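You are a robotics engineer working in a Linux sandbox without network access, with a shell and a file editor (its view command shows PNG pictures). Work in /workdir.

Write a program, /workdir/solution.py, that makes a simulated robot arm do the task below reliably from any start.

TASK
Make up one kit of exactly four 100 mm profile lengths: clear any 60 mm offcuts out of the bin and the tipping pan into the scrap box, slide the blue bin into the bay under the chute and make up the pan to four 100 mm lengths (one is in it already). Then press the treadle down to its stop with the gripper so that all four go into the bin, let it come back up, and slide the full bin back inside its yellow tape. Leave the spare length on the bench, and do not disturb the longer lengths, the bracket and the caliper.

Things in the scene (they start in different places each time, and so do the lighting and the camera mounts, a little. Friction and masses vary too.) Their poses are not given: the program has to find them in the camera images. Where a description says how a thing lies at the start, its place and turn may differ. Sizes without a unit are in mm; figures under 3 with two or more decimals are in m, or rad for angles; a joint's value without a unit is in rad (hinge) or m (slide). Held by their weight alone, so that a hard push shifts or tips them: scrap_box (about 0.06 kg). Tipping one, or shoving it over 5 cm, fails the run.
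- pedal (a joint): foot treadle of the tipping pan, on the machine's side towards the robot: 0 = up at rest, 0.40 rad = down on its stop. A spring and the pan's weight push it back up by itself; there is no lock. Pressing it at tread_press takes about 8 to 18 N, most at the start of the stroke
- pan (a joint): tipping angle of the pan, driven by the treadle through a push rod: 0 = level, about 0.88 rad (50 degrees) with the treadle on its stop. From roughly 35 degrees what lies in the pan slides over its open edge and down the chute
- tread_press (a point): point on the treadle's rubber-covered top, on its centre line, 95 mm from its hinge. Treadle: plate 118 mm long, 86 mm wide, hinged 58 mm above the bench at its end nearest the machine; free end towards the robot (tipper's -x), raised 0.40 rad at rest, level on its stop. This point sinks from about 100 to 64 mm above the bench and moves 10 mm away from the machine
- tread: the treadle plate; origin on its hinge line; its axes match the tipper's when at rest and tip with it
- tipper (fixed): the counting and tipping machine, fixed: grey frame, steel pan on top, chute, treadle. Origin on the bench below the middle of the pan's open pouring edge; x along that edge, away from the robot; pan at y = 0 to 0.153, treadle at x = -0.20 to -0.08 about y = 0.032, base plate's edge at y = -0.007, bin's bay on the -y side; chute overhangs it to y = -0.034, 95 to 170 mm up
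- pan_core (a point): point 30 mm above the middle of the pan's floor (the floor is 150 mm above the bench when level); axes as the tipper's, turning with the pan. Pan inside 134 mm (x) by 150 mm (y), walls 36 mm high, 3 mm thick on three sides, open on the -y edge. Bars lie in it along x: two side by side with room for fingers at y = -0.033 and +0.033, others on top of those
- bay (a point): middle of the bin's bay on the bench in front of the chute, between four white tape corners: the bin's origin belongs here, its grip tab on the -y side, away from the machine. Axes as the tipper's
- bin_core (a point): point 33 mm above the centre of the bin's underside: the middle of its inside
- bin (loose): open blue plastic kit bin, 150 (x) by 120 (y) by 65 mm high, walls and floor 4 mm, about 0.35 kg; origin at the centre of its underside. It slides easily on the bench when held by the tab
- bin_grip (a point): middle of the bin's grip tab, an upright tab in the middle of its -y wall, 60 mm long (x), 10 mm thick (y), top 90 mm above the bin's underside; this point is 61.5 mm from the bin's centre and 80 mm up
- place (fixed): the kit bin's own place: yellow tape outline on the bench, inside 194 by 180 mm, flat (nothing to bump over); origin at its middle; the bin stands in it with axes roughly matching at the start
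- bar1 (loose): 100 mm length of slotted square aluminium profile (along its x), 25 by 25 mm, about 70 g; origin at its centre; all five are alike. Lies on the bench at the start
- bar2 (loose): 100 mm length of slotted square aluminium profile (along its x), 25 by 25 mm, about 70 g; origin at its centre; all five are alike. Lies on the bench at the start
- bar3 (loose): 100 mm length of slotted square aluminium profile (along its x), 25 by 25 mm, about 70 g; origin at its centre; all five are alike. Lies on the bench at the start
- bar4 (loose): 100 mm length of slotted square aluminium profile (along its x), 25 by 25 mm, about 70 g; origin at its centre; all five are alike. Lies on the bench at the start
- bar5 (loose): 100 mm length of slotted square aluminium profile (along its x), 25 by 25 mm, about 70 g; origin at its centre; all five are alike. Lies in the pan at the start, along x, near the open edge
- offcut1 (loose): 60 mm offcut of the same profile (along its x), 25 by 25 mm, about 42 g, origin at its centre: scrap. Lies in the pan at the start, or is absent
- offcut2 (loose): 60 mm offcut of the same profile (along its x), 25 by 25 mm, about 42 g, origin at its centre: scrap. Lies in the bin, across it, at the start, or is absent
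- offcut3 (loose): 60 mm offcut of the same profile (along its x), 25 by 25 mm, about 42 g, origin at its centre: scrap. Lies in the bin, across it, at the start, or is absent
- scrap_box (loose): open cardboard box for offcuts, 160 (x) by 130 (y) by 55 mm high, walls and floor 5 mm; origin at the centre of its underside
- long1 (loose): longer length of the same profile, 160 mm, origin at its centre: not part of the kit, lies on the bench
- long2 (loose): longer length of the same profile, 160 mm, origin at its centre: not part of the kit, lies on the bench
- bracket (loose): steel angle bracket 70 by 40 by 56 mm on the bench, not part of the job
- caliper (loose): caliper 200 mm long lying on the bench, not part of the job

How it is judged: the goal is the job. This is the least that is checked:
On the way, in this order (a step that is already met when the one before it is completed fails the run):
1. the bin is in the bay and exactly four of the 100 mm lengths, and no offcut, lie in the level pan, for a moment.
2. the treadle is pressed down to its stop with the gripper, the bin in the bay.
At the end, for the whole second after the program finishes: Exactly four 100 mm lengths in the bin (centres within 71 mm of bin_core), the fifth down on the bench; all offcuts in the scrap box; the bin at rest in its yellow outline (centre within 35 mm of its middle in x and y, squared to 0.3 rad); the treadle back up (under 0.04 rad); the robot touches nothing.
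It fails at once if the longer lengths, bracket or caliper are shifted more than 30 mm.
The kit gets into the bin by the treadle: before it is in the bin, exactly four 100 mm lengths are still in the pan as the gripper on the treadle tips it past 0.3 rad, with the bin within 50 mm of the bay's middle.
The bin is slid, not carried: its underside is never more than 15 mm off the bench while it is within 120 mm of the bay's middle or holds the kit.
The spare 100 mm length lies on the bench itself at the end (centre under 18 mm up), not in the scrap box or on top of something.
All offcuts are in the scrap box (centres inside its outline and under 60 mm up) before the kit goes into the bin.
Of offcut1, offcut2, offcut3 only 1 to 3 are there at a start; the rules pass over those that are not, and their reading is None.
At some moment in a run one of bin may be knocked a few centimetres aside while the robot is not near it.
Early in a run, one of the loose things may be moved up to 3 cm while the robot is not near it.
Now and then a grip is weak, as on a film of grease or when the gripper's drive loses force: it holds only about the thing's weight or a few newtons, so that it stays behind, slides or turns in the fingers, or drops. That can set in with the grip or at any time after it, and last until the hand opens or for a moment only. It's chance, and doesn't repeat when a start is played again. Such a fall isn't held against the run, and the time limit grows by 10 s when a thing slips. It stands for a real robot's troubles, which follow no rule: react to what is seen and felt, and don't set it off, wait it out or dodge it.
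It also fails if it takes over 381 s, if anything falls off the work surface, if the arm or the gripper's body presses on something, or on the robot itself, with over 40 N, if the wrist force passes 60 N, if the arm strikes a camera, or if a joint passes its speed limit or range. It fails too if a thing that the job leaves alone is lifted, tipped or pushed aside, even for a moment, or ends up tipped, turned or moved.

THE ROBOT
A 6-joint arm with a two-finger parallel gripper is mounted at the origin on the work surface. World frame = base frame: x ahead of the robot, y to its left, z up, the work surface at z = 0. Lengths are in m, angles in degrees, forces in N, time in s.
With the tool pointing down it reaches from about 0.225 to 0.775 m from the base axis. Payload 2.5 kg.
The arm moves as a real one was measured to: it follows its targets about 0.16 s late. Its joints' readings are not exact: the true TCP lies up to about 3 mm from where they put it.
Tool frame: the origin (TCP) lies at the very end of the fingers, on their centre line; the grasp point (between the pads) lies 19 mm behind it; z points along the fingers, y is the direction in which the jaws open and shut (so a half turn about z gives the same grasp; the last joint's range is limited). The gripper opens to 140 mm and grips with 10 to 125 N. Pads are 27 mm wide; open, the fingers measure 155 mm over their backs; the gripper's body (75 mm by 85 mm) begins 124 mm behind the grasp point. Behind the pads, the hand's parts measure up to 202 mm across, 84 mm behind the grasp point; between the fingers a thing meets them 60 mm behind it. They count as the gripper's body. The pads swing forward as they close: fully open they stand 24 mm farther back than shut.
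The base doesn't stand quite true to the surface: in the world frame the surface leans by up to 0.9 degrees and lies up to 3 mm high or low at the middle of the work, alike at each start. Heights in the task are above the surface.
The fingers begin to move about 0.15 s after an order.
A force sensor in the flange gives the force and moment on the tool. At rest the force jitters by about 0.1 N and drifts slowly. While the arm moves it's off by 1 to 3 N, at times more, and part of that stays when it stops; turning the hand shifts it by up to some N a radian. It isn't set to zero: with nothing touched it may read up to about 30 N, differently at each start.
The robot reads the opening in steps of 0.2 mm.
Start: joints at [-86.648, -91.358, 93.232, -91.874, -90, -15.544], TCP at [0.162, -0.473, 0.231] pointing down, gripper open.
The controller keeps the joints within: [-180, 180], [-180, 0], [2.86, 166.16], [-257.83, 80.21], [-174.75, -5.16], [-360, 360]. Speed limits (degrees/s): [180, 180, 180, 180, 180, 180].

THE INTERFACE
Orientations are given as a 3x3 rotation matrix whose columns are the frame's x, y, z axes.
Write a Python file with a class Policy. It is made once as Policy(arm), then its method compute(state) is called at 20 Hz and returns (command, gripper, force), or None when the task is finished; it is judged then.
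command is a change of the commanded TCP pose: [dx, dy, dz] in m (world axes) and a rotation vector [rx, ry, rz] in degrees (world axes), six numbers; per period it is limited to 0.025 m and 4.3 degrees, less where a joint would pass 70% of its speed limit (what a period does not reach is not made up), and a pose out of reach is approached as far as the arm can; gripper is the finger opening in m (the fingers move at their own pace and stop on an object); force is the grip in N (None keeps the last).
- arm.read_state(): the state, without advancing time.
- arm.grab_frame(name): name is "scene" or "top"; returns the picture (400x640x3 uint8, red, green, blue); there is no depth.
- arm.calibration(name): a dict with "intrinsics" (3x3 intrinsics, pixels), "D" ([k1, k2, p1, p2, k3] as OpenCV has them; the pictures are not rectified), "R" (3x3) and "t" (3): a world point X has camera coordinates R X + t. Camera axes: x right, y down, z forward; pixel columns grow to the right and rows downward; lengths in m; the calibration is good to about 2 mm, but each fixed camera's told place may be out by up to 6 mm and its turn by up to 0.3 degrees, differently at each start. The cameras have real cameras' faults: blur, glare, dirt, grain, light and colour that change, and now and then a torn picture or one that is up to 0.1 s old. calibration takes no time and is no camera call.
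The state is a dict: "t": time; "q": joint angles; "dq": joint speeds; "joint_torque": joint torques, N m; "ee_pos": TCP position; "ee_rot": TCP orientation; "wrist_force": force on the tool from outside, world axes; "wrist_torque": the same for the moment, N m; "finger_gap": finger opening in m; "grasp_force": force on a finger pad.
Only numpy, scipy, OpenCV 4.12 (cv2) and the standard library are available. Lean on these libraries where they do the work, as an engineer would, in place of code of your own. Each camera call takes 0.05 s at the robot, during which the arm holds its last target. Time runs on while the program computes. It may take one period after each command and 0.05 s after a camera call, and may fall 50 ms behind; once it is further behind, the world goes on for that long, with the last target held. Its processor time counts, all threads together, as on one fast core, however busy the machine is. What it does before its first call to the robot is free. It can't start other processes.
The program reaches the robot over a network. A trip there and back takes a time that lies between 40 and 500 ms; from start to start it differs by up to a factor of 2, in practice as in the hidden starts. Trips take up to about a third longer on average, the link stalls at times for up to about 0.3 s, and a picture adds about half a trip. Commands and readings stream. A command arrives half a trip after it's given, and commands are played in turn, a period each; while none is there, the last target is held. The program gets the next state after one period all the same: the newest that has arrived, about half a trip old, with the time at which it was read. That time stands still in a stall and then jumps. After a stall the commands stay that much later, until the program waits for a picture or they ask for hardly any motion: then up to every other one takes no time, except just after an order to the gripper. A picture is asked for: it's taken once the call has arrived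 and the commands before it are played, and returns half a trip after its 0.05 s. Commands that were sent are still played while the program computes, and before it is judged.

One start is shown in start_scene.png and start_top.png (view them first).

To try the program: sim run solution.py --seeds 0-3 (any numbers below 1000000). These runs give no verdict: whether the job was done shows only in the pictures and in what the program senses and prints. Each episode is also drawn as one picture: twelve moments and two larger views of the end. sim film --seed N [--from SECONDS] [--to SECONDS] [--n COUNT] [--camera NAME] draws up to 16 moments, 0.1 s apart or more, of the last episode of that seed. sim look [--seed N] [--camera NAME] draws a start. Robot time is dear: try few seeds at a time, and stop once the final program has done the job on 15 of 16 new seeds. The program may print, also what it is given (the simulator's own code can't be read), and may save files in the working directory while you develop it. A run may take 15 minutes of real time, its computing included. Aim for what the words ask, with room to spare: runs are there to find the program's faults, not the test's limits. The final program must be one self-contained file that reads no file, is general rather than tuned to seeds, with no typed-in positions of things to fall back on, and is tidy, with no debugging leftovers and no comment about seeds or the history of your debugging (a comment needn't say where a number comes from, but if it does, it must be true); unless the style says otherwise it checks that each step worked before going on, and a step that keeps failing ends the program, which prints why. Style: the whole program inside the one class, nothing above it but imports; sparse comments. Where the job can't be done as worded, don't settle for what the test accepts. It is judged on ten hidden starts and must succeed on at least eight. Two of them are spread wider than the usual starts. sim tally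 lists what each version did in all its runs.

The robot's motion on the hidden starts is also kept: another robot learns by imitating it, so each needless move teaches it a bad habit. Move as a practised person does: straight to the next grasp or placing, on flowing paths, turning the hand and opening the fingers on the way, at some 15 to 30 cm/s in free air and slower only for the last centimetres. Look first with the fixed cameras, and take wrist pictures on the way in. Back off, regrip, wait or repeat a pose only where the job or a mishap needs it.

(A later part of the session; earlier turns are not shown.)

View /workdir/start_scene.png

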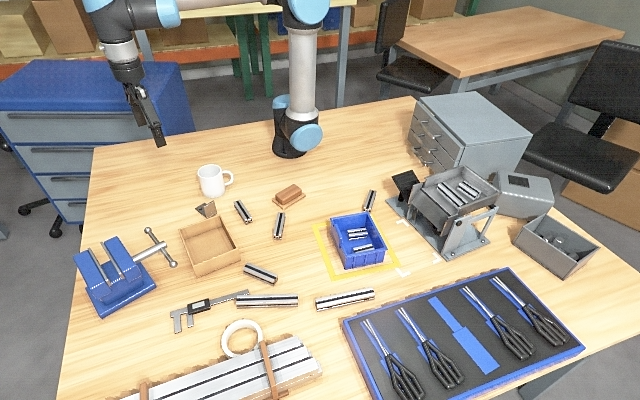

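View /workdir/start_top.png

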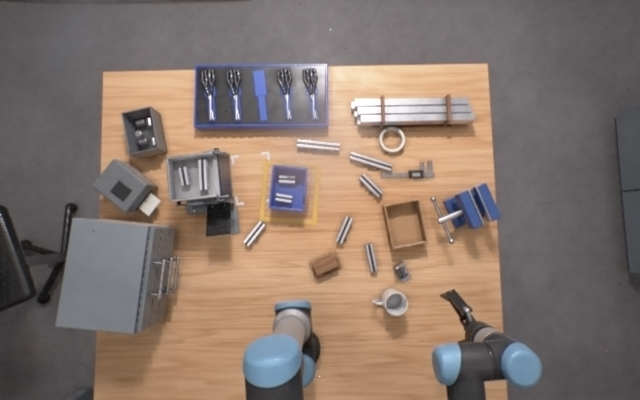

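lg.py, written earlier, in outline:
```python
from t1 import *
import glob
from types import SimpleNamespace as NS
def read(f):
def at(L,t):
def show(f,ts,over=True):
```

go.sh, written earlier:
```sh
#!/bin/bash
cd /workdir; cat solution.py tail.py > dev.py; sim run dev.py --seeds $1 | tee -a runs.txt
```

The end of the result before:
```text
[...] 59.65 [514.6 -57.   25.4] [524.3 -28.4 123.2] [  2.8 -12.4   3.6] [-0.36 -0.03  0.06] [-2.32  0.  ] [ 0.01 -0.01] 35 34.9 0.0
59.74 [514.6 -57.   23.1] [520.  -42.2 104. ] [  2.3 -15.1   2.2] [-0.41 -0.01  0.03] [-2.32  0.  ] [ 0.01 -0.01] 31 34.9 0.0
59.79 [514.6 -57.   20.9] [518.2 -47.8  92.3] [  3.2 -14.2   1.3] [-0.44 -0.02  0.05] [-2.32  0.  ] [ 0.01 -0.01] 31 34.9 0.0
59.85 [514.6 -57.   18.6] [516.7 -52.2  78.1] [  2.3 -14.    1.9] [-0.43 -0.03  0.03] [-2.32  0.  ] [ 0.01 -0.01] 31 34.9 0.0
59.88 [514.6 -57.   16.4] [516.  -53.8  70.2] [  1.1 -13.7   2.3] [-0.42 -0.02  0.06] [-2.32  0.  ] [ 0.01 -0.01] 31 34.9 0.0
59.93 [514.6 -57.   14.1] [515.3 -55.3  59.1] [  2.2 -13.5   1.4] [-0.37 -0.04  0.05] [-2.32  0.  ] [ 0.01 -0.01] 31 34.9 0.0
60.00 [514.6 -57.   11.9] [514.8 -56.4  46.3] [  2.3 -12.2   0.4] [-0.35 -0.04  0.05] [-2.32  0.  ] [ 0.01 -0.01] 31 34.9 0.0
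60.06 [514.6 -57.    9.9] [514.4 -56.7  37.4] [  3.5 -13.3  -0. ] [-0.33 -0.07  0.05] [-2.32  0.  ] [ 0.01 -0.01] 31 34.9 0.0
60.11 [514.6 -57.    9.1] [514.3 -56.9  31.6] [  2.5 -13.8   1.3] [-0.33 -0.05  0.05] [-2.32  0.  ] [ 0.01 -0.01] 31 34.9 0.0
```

```bash
cd /workdir; cat > err.py <<'E'
from lg import *
def edge(P,im,a,b):
    a=np.array(a);b=np.array(b);u=(b-a)/np.linalg.norm(b-a);n=np.array([-u[1],u[0],0])
    o=np.arange(-.025,.025,.0005); Q=a+np.linspace(0,1,60)[:,None,None]*(b-a)+o[None,:,None]*n
    g=P.sample(im.astype(np.float32)[...,0],P.project(P.top,Q)).mean(0)
    dg=np.abs(np.gradient(g)); i=dg.argmax(); w=dg[max(i-10,0):i+11]**2; return (o[max(i-10,0):i+11]*w).sum()/w.sum()*1000
for f in sys.argv[1:] or sorted(glob.glob('/workdir/log/run_*.pkl')):
    L=read(f);B=[x for x in L if x[0]=='belief']
    if len(B)<4: continue
    P,pics=at(L,0);ex=-(edge(P,pics['top'],[1.06,-.65,0],[1.06,-.3,0])+edge(P,pics['top'],[1.06,.4,0],[1.06,.65,0]))/2;ey=(edge(P,pics['top'],[.5,-.75,0],[.9,-.75,0])+edge(P,pics['top'],[.7,.75,0],[.9,.75,0]))/2
    P,_=at(L,B[3][3]['t']);out='%s edge (%.1f %.1f) cal %s'%(f[-14:-4],ex,ey,((P.to_robot([.55,-.05],0)-[.55,-.05])*1e3).round(1))
    done=[];new={}
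    for b in B:
        for p in b[5]:
            if p['where']=='box' and p['z']<.04 and not any(np.allclose(p['pose'],q) for q in done) and 'merit' not in p:
                done.append(p['pose']);new[len(done)]=p
        if new and b[3]['ee_pos'][1]>-.12:
            P,_=at(L,b[3]['t']-.001)
            for k,p in list(new.items()):
                if P.in_view(P.top,NS(**p)):
                    s=P.examine(p['pose'],p['z'],'box')
                    if s: out+='  box %s'%((s.pose-p['pose'])[:2]*1e3).round(1);del new[k]
    print(out)
E
python3 err.py
```

```text
7992176542 edge (4.8 1.8) cal [-1.9 -3. ]  box [ 2.8 -6.7]  box [3.  0.4]
7992180191 edge (4.8 1.8) cal [-2.1 -3.6]  box [ 1.6 -0.8]  box [1.9 1.2]
18475_2813 edge (-8.1 9.5) cal [10.7 -9.4]  box [ 3.8 -2.5]
18512_6672 edge (-5.2 3.0) cal [ 6.9 -3.9]  box [5.2 0.6]
18616_2813 edge (-8.1 9.5) cal [ 9.3 -9.6]  box [2.9 4.4]
18616_5274 edge (-2.1 -0.7) cal [ 4.5 -3.2]
18616_8757 edge (-1.5 -1.6) cal [ 7.8 -0.5]
19017_6672 edge (-5.2 3.0) cal [ 7.9 -3.3]  box [5.5 1.5]
19017_8757 edge (-1.5 -1.6) cal [ 7.2 -0.5]
19018_5274 edge (-2.1 -0.7) cal [ 4.2 -2.7]
19019_4140 edge (2.1 -0.9) cal [ 0.8 -1.3]  box [4.6 1.7]
```

```bash
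cd /workdir && cat -n solution.py | sed -n 1,480p
```

```bash
cd /workdir && cat -n solution.py | sed -n 480,1000p
```

```bash
cd /workdir && cat tail.py go.sh err.py lg.py; sim tally | tail -30
```

```text
     1	from types import SimpleNamespace
     2	
     3	import cv2
     4	import numpy as np
     5	from scipy.optimize import least_squares
     6	from scipy.spatial import cKDTree
     7	from scipy.spatial.transform import Rotation
     8	
     9	
    10	class Policy:
    11	    """Makes up a kit of four profile lengths with the tipping machine.
    12	
    13	    A pose is (x, y, yaw) on the bench as the top camera sees it; heights are above the bench.
    14	    Steps are generators that yield once a period and return whether they worked.
    15	    """
    16	
    17	    # The bench's plane in the robot's frame, measured by touching it.
    18	    SLOPE = Rotation.from_rotvec([-0.0040, 0.0073, 0]).as_matrix()
    19	    BENCH = np.array([0, 0, 0.0037])
    20	
    21	    SIDE = 0.025
    22	    OFFCUT, BAR, LONG = 0.06, 0.10, 0.16
    23	    KIT = 4
    24	    FLOOR = {"bench": 0.0, "bin": 0.004, "box": 0.005, "pan": 0.150}
    25	    BAY = np.array([0, -0.086, 0])
    26	    TAB = np.array([0, -0.0615, 0])
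    27	    CAP_HEIGHT, CAP_RADIUS = 0.388, 0.037
    28	    COLOUR = np.eye(3, dtype=np.float32) / 3 ** 0.5
    29	    BLUE = np.float32([[-1], [0], [1]])
    30	
    31	    PERIOD = 0.05
    32	    SPEED, SLOW, ACCELERATION = 0.28, 0.045, 0.7
    33	    TURN_ARM = 0.22
    34	    DEPTH, SNUG, LEAN = 0.009, 0.006, 0.22
    35	    PART_GRIP, BIN_GRIP = 10, 30
    36	    MAX_MISHAPS = 10
    37	
    38	    def __init__(self, arm):
    39	        cv2.setNumThreads(1)
    40	        self.arm = arm
    41	        self.state = arm.read_state()
    42	        self.cams = {}
    43	        for name in ("top", "scene"):
    44	            c = arm.calibration(name)
    45	            R = np.array(c["R"])
    46	            self.cams[name] = SimpleNamespace(K=np.array(c["intrinsics"]), D=np.array(c["D"]), R=R @ self.SLOPE,
    47	                                              t=c["t"] + R @ self.BENCH, usual={})
    48	        self.top, self.scene = self.cams["top"], self.cams["scene"]
    49	        self.true_top, self.cap_sightings = self.top, []
    50	        self.frames, self.parts = {}, []
    51	        self.offcuts, self.delivered = 0, 0
    52	        self.mishaps = 0
    53	        self.hand = self.measured_hand()
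    54	        self.sent, self.lookout = self.hand.copy(), self.hand.copy()
    55	        self.opening, self.grip = self.state["finger_gap"], self.PART_GRIP
    56	        self.steps = self.job()
    57	
    58	    def compute(self, state):
    59	        self.state = state
    60	        try:
    61	            next(self.steps)
    62	        except StopIteration:
    63	            return None
    64	        except RuntimeError as why:
    65	            print("Giving up:", why)
    66	            return None
    67	        change = self.hand - self.sent
    68	        change /= max(1, np.linalg.norm(change[:3]) / 0.018, np.linalg.norm(change[3:]) / 0.068)
    69	        before, after = Rotation.from_euler("ZX", [self.sent[3:], self.sent[3:] + change[3:]])
    70	        self.sent += change
    71	        return np.r_[self.SLOPE @ change[:3], (after * before.inv()).as_rotvec(degrees=True)], float(self.opening), self.grip
    72	
    73	    # ---- the job
    74	
    75	    def job(self):
    76	        self.first_look()
    77	        while True:
    78	            step = self.next_step()
    79	            if step is None:
    80	                print("Done: the kit is in the bin and the bin is in its place.")
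    81	                return
    82	            if not (yield from step):
    83	                self.mishaps += 1
    84	                if self.mishaps > self.MAX_MISHAPS:
    85	                    raise RuntimeError("steps keep failing")
    86	                yield from self.recover()
    87	
    88	    def next_step(self):
    89	        scrap = [p for p in self.parts if p.length == self.OFFCUT and p.where != "box" and not p.covered]
    90	        if scrap:
    91	            return self.move_part(min(scrap, key=lambda p: (p.where != "bin", -self.plan_grasp(p).room)), self.box_spot)
    92	        in_pan = self.bars("pan")
    93	        wanted = self.KIT - self.delivered
    94	        crooked = [p for p in in_pan if not p.covered and not self.lies_straight(p)]
    95	        if crooked and not self.delivered:
    96	            return self.move_part(crooked[0], self.pan_spot)
    97	        if len(in_pan) < wanted:
    98	            if self.pan_spot() is None:
    99	                return self.move_part(max((p for p in in_pan if not p.covered), key=lambda p: p.z), self.pan_spot)
   100	            return self.move_part(self.choose_bar(), self.pan_spot)
   101	        if wanted:
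   102	            return self.tip_pan() if self.bin_is_at(self.bay(), 0.016) else self.slide_bin(self.bay())
   103	        if not self.bin_is_at(self.frames["place"], 0.016):
   104	            return self.slide_bin(self.frames["place"])
   105	        return None
   106	
   107	    def complain(self, what):
   108	        print("%.1f s: %s" % (self.state["t"], what))
   109	        return False
   110	
   111	    def recover(self):
   112	        """Takes the arm out of the cameras' way and finds everything afresh."""
   113	        yield from self.follow(self.route(self.lookout), limit=np.inf)
   114	        for _ in range(3):
   115	            self.photograph("scene", "top")
   116	            if self.survey():
   117	                return
   118	        self.complain("a piece cannot be seen; going on with the rest")
   119	
   120	    def bars(self, *places):
   121	        return [p for p in self.parts if p.length == self.BAR and p.where in places]
   122	
   123	    def bay(self):
   124	        return self.compose(self.frames["tipper"], self.BAY)
   125	
   126	    def bin_is_at(self, goal, tolerance):
   127	        return (abs(self.relative(goal, self.frames["bin"])) < [tolerance, tolerance, 0.12]).all()
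   128	
   129	    def lies_straight(self, part):
   130	        x, _, yaw = self.relative(self.frames["tipper"], part.pose)
   131	        return abs(self.half_turn(yaw)) < 0.3 and abs(x) < 0.022
   132	
   133	    def choose_bar(self):
   134	        """The bar to load next: one that is astray or in the bin's way, or else the handiest."""
   135	        lane = np.linspace(self.frames["bin"], self.bay(), 12)
   136	
   137	        def cost(part):
   138	            in_the_way = np.clip(0.03 - self.room_beside_bin(lane, self.footprint(part)), 0, 0.04)
   139	            cramped = max(0.005 - self.plan_grasp(part).room, 0)
   140	            return (np.hypot(*(part.pose - self.bay())[:2]) - 15 * in_the_way + 100 * cramped
   141	                    - 2 * (part.where != "bench" or part.z > 0.03))
   142	        loose = self.bars("bench", "bin", "box")
   143	        if not loose:
   144	            raise RuntimeError("no 100 mm length is left in sight")
   145	        return min(loose, key=cost)
   146	
   147	    def move_part(self, part, find_spot):
   148	        if self.plan_grasp(part).room < 0.001:
   149	            raise RuntimeError("there is no room for the fingers beside a piece (%s)" % part.where)
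   150	        grasp = yield from self.reach(lambda: self.plan_grasp(part), check_aim=part.where == "bin")
   151	        if not grasp:
   152	            return False
   153	        yield from self.take_hold(self.PART_GRIP)
   154	        self.parts = [p for p in self.parts if p is not part]
   155	        self.uncover(part)
   156	        in_order = self.review(held=part)
   157	        spot = find_spot()
   158	        if abs(self.state["finger_gap"] - grasp.width) > 0.006 or not in_order or spot is None:
   159	            yield from self.let_go(grasp.opening)
   160	            return self.complain("the grasp missed" if in_order else "things are not where they were")
   161	
   162	        goal = self.hand_pose(self.compose(spot.pose, [grasp.offset[0], 0, grasp.offset[2]]), spot.floor + self.DEPTH + 0.0015)
   163	        arrived = yield from self.follow(self.route(goal, margin=0.06), holding=grasp.width)
   164	        if self.state["finger_gap"] < self.SIDE / 2:
   165	            return self.complain("the piece slipped out of the fingers")
   166	        yield from self.let_go(grasp.width + 0.013)
   167	        if not arrived:
   168	            return self.complain("the piece met something on the way down")
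   169	        if spot.base:
   170	            spot.base.covered = True
   171	        self.parts.append(self.new_part(spot.pose, spot.floor + self.SIDE, part.length, spot.where))
   172	        return self.look() or self.complain("things are not where they were")
   173	
   174	    def reach(self, aim, check_aim):
   175	        """Brings the open fingers down to the grasp that aim() gives, if asked after a look from just above it."""
   176	        grasp = aim()
   177	        if check_aim or not self.cap_sightings:
   178	            pose, z, _ = grasp.way[0]
   179	            above = self.hand_pose(pose, max(z + 0.04, grasp.top + 0.085 * (grasp.width > 0.02)))
   180	            yield from self.follow(self.route(above), opening=grasp.opening)
   181	            if not (self.glance() if self.cap_sightings else self.look()):
   182	                return self.complain("something was moved")
   183	            grasp = aim()
   184	        first, *rest = [self.hand_pose(*point) for point in grasp.way]
   185	        narrowing = (grasp.top - 0.001 - 0.005 * len(rest[:1]), grasp.width + self.SNUG)
   186	        arrived = yield from self.follow(self.route(first) + rest, opening=grasp.opening, narrowing=narrowing)
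   187	        return grasp if arrived else self.complain("the fingers met something")
   188	
   189	    def take_hold(self, force):
   190	        """Closes the fingers, taking the pictures while the arm settles and they close."""
   191	        self.photograph("scene")
   192	        self.opening, self.grip = 0.0, force
   193	        yield
   194	        self.photograph("top")
   195	        for _ in range(20):
   196	            if self.state["grasp_force"] > 0.7 * force:
   197	                break
   198	            yield
   199	
   200	    def let_go(self, opening):
   201	        yield from self.pause(2)
   202	        self.opening = opening
   203	        yield from self.pause(2)
   204	
   205	    @staticmethod
   206	    def pause(periods):
   207	        for _ in range(periods):
   208	            yield
   209	
   210	    def slide_bin(self, goal):
   211	        if not (yield from self.reach(self.tab_grasp, check_aim=True)):
   212	            return False
   213	        yield from self.take_hold(self.BIN_GRIP)
   214	        in_order = self.review()
   215	        if not (0.006 < self.state["finger_gap"] < 0.016 and in_order):
   216	            yield from self.let_go(0.036)
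   217	            return self.complain("the bin's tab was missed" if in_order else "things are not where they were")
   218	        track = self.plan_slide(goal)
   219	        turns = self.hand[3] - self.half_turn(self.hand[3] - track[0, 2]) - track[0, 2]
   220	        way = [np.r_[self.to_robot(tab[:2], 0), self.hand[2], tab[2] + turns, 0]
   221	               for tab in (self.compose(pose, self.TAB) for pose in track[1:])]
   222	        arrived = yield from self.follow(way, speed=0.16, holding=0.01)
   223	        yield from self.let_go(0.03)
   224	        self.frames["bin"] = track[-1]
   225	        yield from self.pause(3)
   226	        if not arrived:
   227	            return self.complain("the bin did not slide freely")
   228	        if self.delivered == self.KIT:
   229	            yield from self.follow([self.hand + [0, 0, 0.08, 0, 0]])
   230	            self.photograph("scene", "top")
   231	            return self.survey() or self.complain("the pieces do not add up")
   232	        return True
   233	
   234	    def tip_pan(self):
   235	        tipper = self.frames["tipper"]
   236	
   237	        def on_tread(angle, above=0.0):
   238	            """Where the fingertips rest on the treadle raised by an angle: on their edge nearest the robot."""
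   239	            x = -0.084 - 0.1 * np.cos(angle) + 0.006 * np.sin(angle) + 0.0135
   240	            return self.hand_pose(self.compose(tipper, [x, 0.028, 0]), 0.058 + 0.1 * np.sin(angle) + 0.006 * np.cos(angle) + above)
   241	
   242	        yield from self.follow(self.route(on_tread(0.4, 0.005)), opening=0.0)
   243	        if not self.look():
   244	            return self.complain("things are not where they were")
   245	        if not self.bin_is_at(self.bay(), 0.016):
   246	            self.complain("the bin was moved out of the bay")
   247	            return True
   248	        free = self.state["wrist_force"][2]
   249	        stroke = [on_tread(angle) for angle in (0.4, 0.3, 0.2, 0.1, -0.01)]
   250	        on_stop = (yield from self.follow(stroke, speed=0.025, limit=32)) and (yield from self.feel_for_stop(free))
   251	        if on_stop:
   252	            yield from self.pause(6)
   253	        yield from self.follow([on_tread(0.2), on_tread(0.4, 0.01)], speed=0.08, limit=np.inf)
   254	        if not on_stop:
   255	            return self.complain("the treadle did not reach its stop")
   256	        self.parts = [p for p in self.parts if p.where != "pan"]
   257	        self.delivered = self.KIT
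   258	        return True
   259	
   260	    def feel_for_stop(self, free):
   261	        """Presses on, never more than a millimetre ahead of the arm, until the force rises."""
   262	        loads = []
   263	        for _ in range(200):
   264	            loads.append(self.state["wrist_force"][2] - free)
   265	            ahead = self.measured_hand()[2] - self.hand[2]
   266	            if loads[-1] > min(loads) + 8 and self.measured_hand()[2] < 0.068:
   267	                return True
   268	            if loads[-1] > 36 or self.hand[2] < 0.056:
   269	                break
   270	            self.hand[2] -= np.clip(0.0015 - ahead, 0, 0.0002)
   271	            yield
   272	        return False
   273	
   274	    # ---- choosing grasps and places
   275	
   276	    def new_part(self, pose, z, length, where):
   277	        return SimpleNamespace(pose=pose, z=z, length=length, where=where, covered=False, lost=False, usual=None)
   278	
   279	    def uncover(self, part):
   280	        for other in self.parts:
   281	            if other.covered and abs(self.relative(other.pose, part.pose)[1]) < 0.02:
   282	                other.covered = False
   283	
   284	    def footprint(self, part):
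   285	        along = np.linspace(-0.5, 0.5, 21) * part.length
   286	        return self.put(self.grid(along, np.linspace(-0.5, 0.5, 5) * self.SIDE, [part.z]), part.pose)
   287	
   288	    def obstacles(self, but=None):
   289	        """Points on the tops of everything that is known to stand on the bench."""
   290	        shapes = {
   291	            "tipper": [self.edges(self.rectangle(0.067 + d, 0.075 + d / 2, 0.187, 0.075 + d / 2), False) for d in (0, 0.008)]
   292	            + [self.edges(self.rectangle(0.072, 0.017, 0.17, -0.017))[::2], [[(-0.07, -0.034, 0.1), (0.07, -0.034, 0.1)]],
   293	               self.edges(self.rectangle(0.092, 0.08, 0.165, 0.07))[::2], self.edges(self.rectangle(0.106, 0.091, 0.008, 0.084)),
   294	               self.edges(self.rectangle(0.055, 0.046, 0.11, 0.029) - [0.145, 0, 0])],
   295	            "bin": [self.edges(self.rectangle(0.071, 0.056, 0.065)), self.edges(self.rectangle(0.08, 0.063, 0.065, 0.002)),
   296	                    self.edges(self.rectangle(0.03, 0.005, 0.09, self.TAB[1]))],
   297	            "box": [self.edges(self.rectangle(0.08 - d, 0.065 - d, 0.055)) for d in (0, 0.005)]}
   298	        points = [self.put(self.dotted(np.concatenate(lines), 30).reshape(-1, 3), self.frames[thing])
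   299	                  for thing, lines in shapes.items()]
   300	        return np.concatenate(points + [self.footprint(p) for p in self.parts if p is not but])
   301	
   302	    def hand_room(self, points, pose, z, opening, lean=0.0):
   303	        """The least sideways distance from the hand, with its fingertips at height z, to the points."""
   304	        u, v, h = self.put(points - [*pose[:2], z], [0, 0, -pose[2]]).T
   305	        u, v, h = abs(u), abs(v + lean * h), h - lean * v
   306	        half, room = opening / 2, 0.05
   307	        for bottom, wide, inner, outer in ((-0.002, 0.0135, half, half + 0.0075), (0.031, 0.0135, half, half + 0.014),
   308	                                           (0.072, 0.019, -1, half + 0.032), (0.11, 0.02, -1, max(0.058, half + 0.033)),
   309	                                           (0.138, 0.043, -1, 0.068)):
   310	            room = np.maximum(u - wide, np.maximum(v - outer, inner - v))[h > bottom].min(initial=room)
   311	        return room
   312	
   313	    def plan_grasp(self, part):
   314	        """The grasp that leaves the fingers the most room, as near the middle of the piece as it can be.
   315	
   316	        Beside a high wall the hand goes in leaning away from it and straightens at the bottom.
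   317	        """
   318	        points = self.obstacles(but=part)
   319	        points = points[(np.hypot(*(points[:, :2] - part.pose[:2]).T) < 0.15) & (points[:, 2] > part.z - self.SIDE)]
   320	        reach, z = part.length / 2 - 0.018, part.z - self.SIDE + self.DEPTH
   321	        holds = [([along, 0, 0], self.SIDE) for along in (0, -reach / 2, reach / 2, -reach, reach)]
   322	        if part.length == self.OFFCUT:
   323	            holds += [([0, across, np.pi / 2], self.OFFCUT) for across in (0, -0.007, 0.007, -0.013, 0.013)]
   324	        loose_walls = part.where in ("bin", "box")
   325	        best = SimpleNamespace(value=-np.inf)
   326	        for offset, width in holds:
   327	            pose = self.compose(part.pose, offset)
   328	            at_bottom = self.hand_room(points, pose, z, width + self.SNUG) + (0.007 if loose_walls else 0.002)
   329	            for lean, spare in self.grid([0, -self.LEAN, self.LEAN][:1 + 2 * loose_walls], [0.045, 0.03, 0.023, 0.018, 0.014, 0.01, 0.006]):
   330	                price = 0.3 * abs(offset[0]) + 0.1 * abs(offset[1]) + 0.005 * offset[2] + 0.008 * abs(lean)
   331	                if 1.1 * min(spare / 2, at_bottom) - price <= best.value:
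   332	                    continue
   333	                room = min(spare / 2, at_bottom, self.hand_room(points, pose, part.z - 0.009, width + spare, lean))
   334	                value = min(room, 0.011) + 0.1 * room + 3 * min(room - 0.003, 0) - price
   335	                if value > best.value:
   336	                    entry = [(self.compose(pose, [0, -0.055 * lean, 0]), part.z + 0.046, lean), (pose, part.z - 0.009, lean)]
   337	                    best = SimpleNamespace(way=entry * bool(lean) + [(pose, z, 0)], top=part.z, offset=offset, width=width,
   338	                                           opening=width + spare, room=room, value=value)
   339	        return best
   340	
   341	    def tab_grasp(self):
   342	        return SimpleNamespace(way=[(self.compose(self.frames["bin"], self.TAB), 0.071, 0)], top=0.08, width=0.01, opening=0.036)
   343	
   344	    def box_spot(self):
   345	        """Two offcuts are set on the box's floor; any that may land on another is let go just above that."""
   346	        box = self.frames["box"]
   347	        there = sum(p.where == "box" for p in self.parts)
   348	        x, floor = ((-0.027, 0.027)[there], self.FLOOR["box"]) if there < 2 and not self.mishaps else (0, 0.03)
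   349	        inward = 0.013 * np.sign(self.relative(box, self.frames["bin"])[1])
   350	        return SimpleNamespace(pose=self.compose(box, [x, inward, np.pi / 2]), floor=floor, where="box", base=None)
   351	
   352	    def pan_spot(self):
   353	        """A free place on the pan's floor, or else on top of a bar that lies there."""
   354	        tipper, floor = self.frames["tipper"], self.FLOOR["pan"]
   355	        points = self.obstacles()
   356	        others = [p for p in self.parts if p.where == "pan"]
   357	        options = [(abs(abs(y - 0.075) - 0.033) + 0.01 * y, [0, y, 0], floor, None) for y in np.arange(0.03, 0.121, 0.003)]
   358	        for base in others:
   359	            x, y, yaw = self.relative(tipper, base.pose)
   360	            if not base.covered and base.z < floor + 0.03 and self.lies_straight(base):
   361	                options.append((0.2 - y, [np.clip(x, -0.003, 0.003), y, self.half_turn(yaw)], base.z, base))
   362	        for least in (0.006, 0.002):
   363	            for _, local, z, base in sorted(options, key=lambda o: o[0]):
   364	                pose = self.compose(tipper, local)
   365	                beside = abs(self.put(points[points[:, 2] > z + 0.005] - [*pose[:2], 0], [0, 0, -pose[2]]))
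   366	                room = min(self.hand_room(points, pose, z + self.DEPTH, 0.038),
   367	                           np.maximum(beside[:, 0] - self.BAR / 2, beside[:, 1] - self.SIDE / 2).min())
   368	                if room > least:
   369	                    return SimpleNamespace(pose=pose, floor=z, where="pan", base=base)
   370	        return None
   371	
   372	    def room_beside_bin(self, poses, points):
   373	        local = [abs(self.put(points - [*pose[:2], 0], [0, 0, -pose[2]])[:, :2]) for pose in poses]
   374	        return np.max(np.concatenate(local) - [0.077, 0.062], axis=1).min(initial=1.0)
   375	
   376	    def plan_slide(self, goal):
   377	        """The bin's poses on the straightest way to the goal that clears what lies on the bench."""
   378	        start = self.frames["bin"]
   379	        points = np.concatenate([np.zeros((0, 3))] + [self.footprint(p)[::2] for p in self.parts if p.where == "bench"])
   380	        best, best_value = None, -np.inf
   381	        for first, second, end in self.grid(*[np.arange(-0.06, 0.061, 0.02)] * 2, [0, -0.008, 0.008]):
   382	            price = 0.05 * (abs(first) + abs(second)) + 0.4 * abs(end)
   383	            if 0.012 - price <= best_value:
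   384	                continue
   385	            track = np.linspace(start, self.compose(goal, [end, 0, 0]), 4)
   386	            track[1:3] = self.compose(track[1], [first, 0, 0]), self.compose(track[2], [second, 0, 0])
   387	            poses = np.concatenate([np.linspace(a, b, 5)[1:] for a, b in zip(track, track[1:])])
   388	            value = min(self.room_beside_bin(poses, points), 0.012) - price
   389	            if value > best_value:
   390	                best, best_value = track, value
   391	        return best
   392	
   393	    # ---- moving
   394	
   395	    def measured_hand(self):
   396	        rotation = self.state["ee_rot"]
   397	        return np.r_[(self.state["ee_pos"] - self.BENCH) @ self.SLOPE, np.arctan2(rotation[1, 0], rotation[0, 0]), 0]
   398	
   399	    def to_robot(self, xy, z):
   400	        """Corrects a place seen by the top camera for what the wrist's cap has shown of that camera's error."""
   401	        ray = (self.top.R @ np.r_[xy, z] + self.top.t) @ self.true_top.R
   402	        eye = -self.true_top.t @ self.true_top.R
   403	        return (eye + ray * (z - eye[2]) / ray[2])[:2]
   404	
   405	    def hand_pose(self, pose, z, lean=0.0):
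   406	        """The hand's (x, y, z, yaw, lean) at a pose, turned the shorter way."""
   407	        yaw = self.hand[3] + self.half_turn(pose[2] - self.hand[3])
   408	        if abs(yaw) > 4:
   409	            yaw -= np.pi * np.sign(yaw)
   410	        return np.r_[self.to_robot(pose[:2], z), z, yaw, lean * np.cos(yaw - pose[2])]
   411	
   412	    def route(self, goal, margin=0.045):
   413	        """Corners of the lowest arch from the hand to the goal that clears everything on the way."""
   414	        distance = np.hypot(*(goal - self.hand)[:2])
   415	        if distance < 0.018 and abs(goal[3] - self.hand[3]) < 0.15:
   416	            return [np.r_[goal[:2], max(self.hand[2] - 0.015, goal[2]), goal[3:]], goal]
   417	        line = np.linspace(self.hand, goal, 30)
   418	        points = self.obstacles()
   419	        near = cKDTree(points[:, :2]).query_ball_point(line[:, :2], 0.08)
   420	        line[:, 2] = [points[i, 2].max(initial=0.056) + margin for i in near]
   421	        line[0, 2], line[-1, 2] = max(line[0, 2], self.hand[2]), max(line[-1, 2], goal[2])
   422	        for end, z in ((0, self.hand[2]), (-1, goal[2])):
   423	            tall = points[np.hypot(*(points[:, :2] - line[end, :2]).T) < 0.08, 2].max(initial=0.056)
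   424	            if z > tall + 0.015:
   425	                line[end, 2] = z
   426	        corners = [0]
   427	        while corners[-1] < len(line) - 1:
   428	            i = corners[-1]
   429	            slopes = (line[i + 1:, 2] - line[i, 2]) / np.arange(1, len(line) - i)
   430	            corners.append(len(line) - 1 - slopes[::-1].argmax())
   431	        return [*line[corners], goal]
   432	
   433	    def smooth_path(self, corners, rounding=0.06):
   434	        """Closely spaced points from the hand through the corners, which are rounded off. Yaw is scaled to a length."""
   435	        scale = np.array([1, 1, 1, self.TURN_ARM, self.TURN_ARM])
   436	        kept = [self.hand * scale]
   437	        for corner in corners:
   438	            if np.linalg.norm(corner * scale - kept[-1]) > 1e-4:
   439	                kept.append(corner * scale)
   440	        points, u = [kept[0]], np.linspace(0, 1, 16)[:, None]
   441	        for a, b, c in zip(kept, kept[1:], kept[2:]):
   442	            entry, leave = (b + (p - b) * min(rounding / np.linalg.norm(p - b), 0.5) for p in (a, c))
   443	            points += list((1 - u) ** 2 * entry + 2 * u * (1 - u) * b + u ** 2 * leave)
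   444	        points = np.array(points + [kept[-1]])
   445	        run = np.r_[0, np.cumsum(np.linalg.norm(np.diff(points, axis=0), axis=1) + 1e-9)]
   446	        even = np.linspace(0, run[-1], int(run[-1] / 0.002) + 5)
   447	        return even, np.stack([np.interp(even, run, column) for column in points.T], 1), scale
   448	
   449	    def follow(self, corners, speed=SPEED, holding=None, opening=None, narrowing=None, limit=16):
   450	        """Moves along a path; brakes and fails if what is held is lost or the hand meets something."""
   451	        run, points, scale = self.smooth_path(corners)
   452	        bend = np.linalg.norm(np.gradient(np.gradient(points, run, axis=0), run, axis=0), axis=1)
   453	        allowed = np.minimum(speed, np.sqrt(1.0 / (np.convolve(bend, np.ones(5) / 5, "same") + 1e-6)))
   454	        if points[-1, 2] < points[-4, 2]:
   455	            allowed[run > run[-1] - 0.018] = min(speed, self.SLOW)
   456	        allowed[-1] = 0
   457	        ahead = allowed ** 2 + 2 * self.ACCELERATION * run
   458	        allowed = np.sqrt(np.maximum(np.minimum.accumulate(ahead[::-1])[::-1] - 2 * self.ACCELERATION * run, 0))
   459	        s, v, trouble, forces, trail = 0.0, 0.0, False, [], []
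   460	        while s < run[-1]:
   461	            forces.append(self.state["wrist_force"])
   462	            trail.append(self.hand)
   463	            if np.linalg.norm(forces[-1] - forces[max(len(forces) - 16, 0)]) > limit:
   464	                self.hand = trail[max(len(trail) - 14, 0)]
   465	                yield from self.pause(16)
   466	                return False
   467	            trouble = trouble or (holding is not None and self.state["finger_gap"] < holding / 2)
   468	            for _ in range(5):
   469	                gain = self.ACCELERATION * self.PERIOD / 5
   470	                v = max(v - gain, 0) if trouble else min(v + gain, max(np.interp(s, run, allowed), 0.015))
   471	                s += v * self.PERIOD / 5
   472	            self.hand = np.array([np.interp(s, run, column) for column in points.T]) / scale
   473	            if opening is not None and (self.hand[2] > corners[0][2] - 0.012 or s > 0.6 * run[-1]):
   474	                self.opening, opening = opening, None
   475	            if narrowing and run[-1] - s < 0.07 and self.hand[2] < narrowing[0]:
   476	                self.opening = narrowing[1]
   477	            yield
   478	            if v == 0:
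   479	                break
   480	        return not trouble
```

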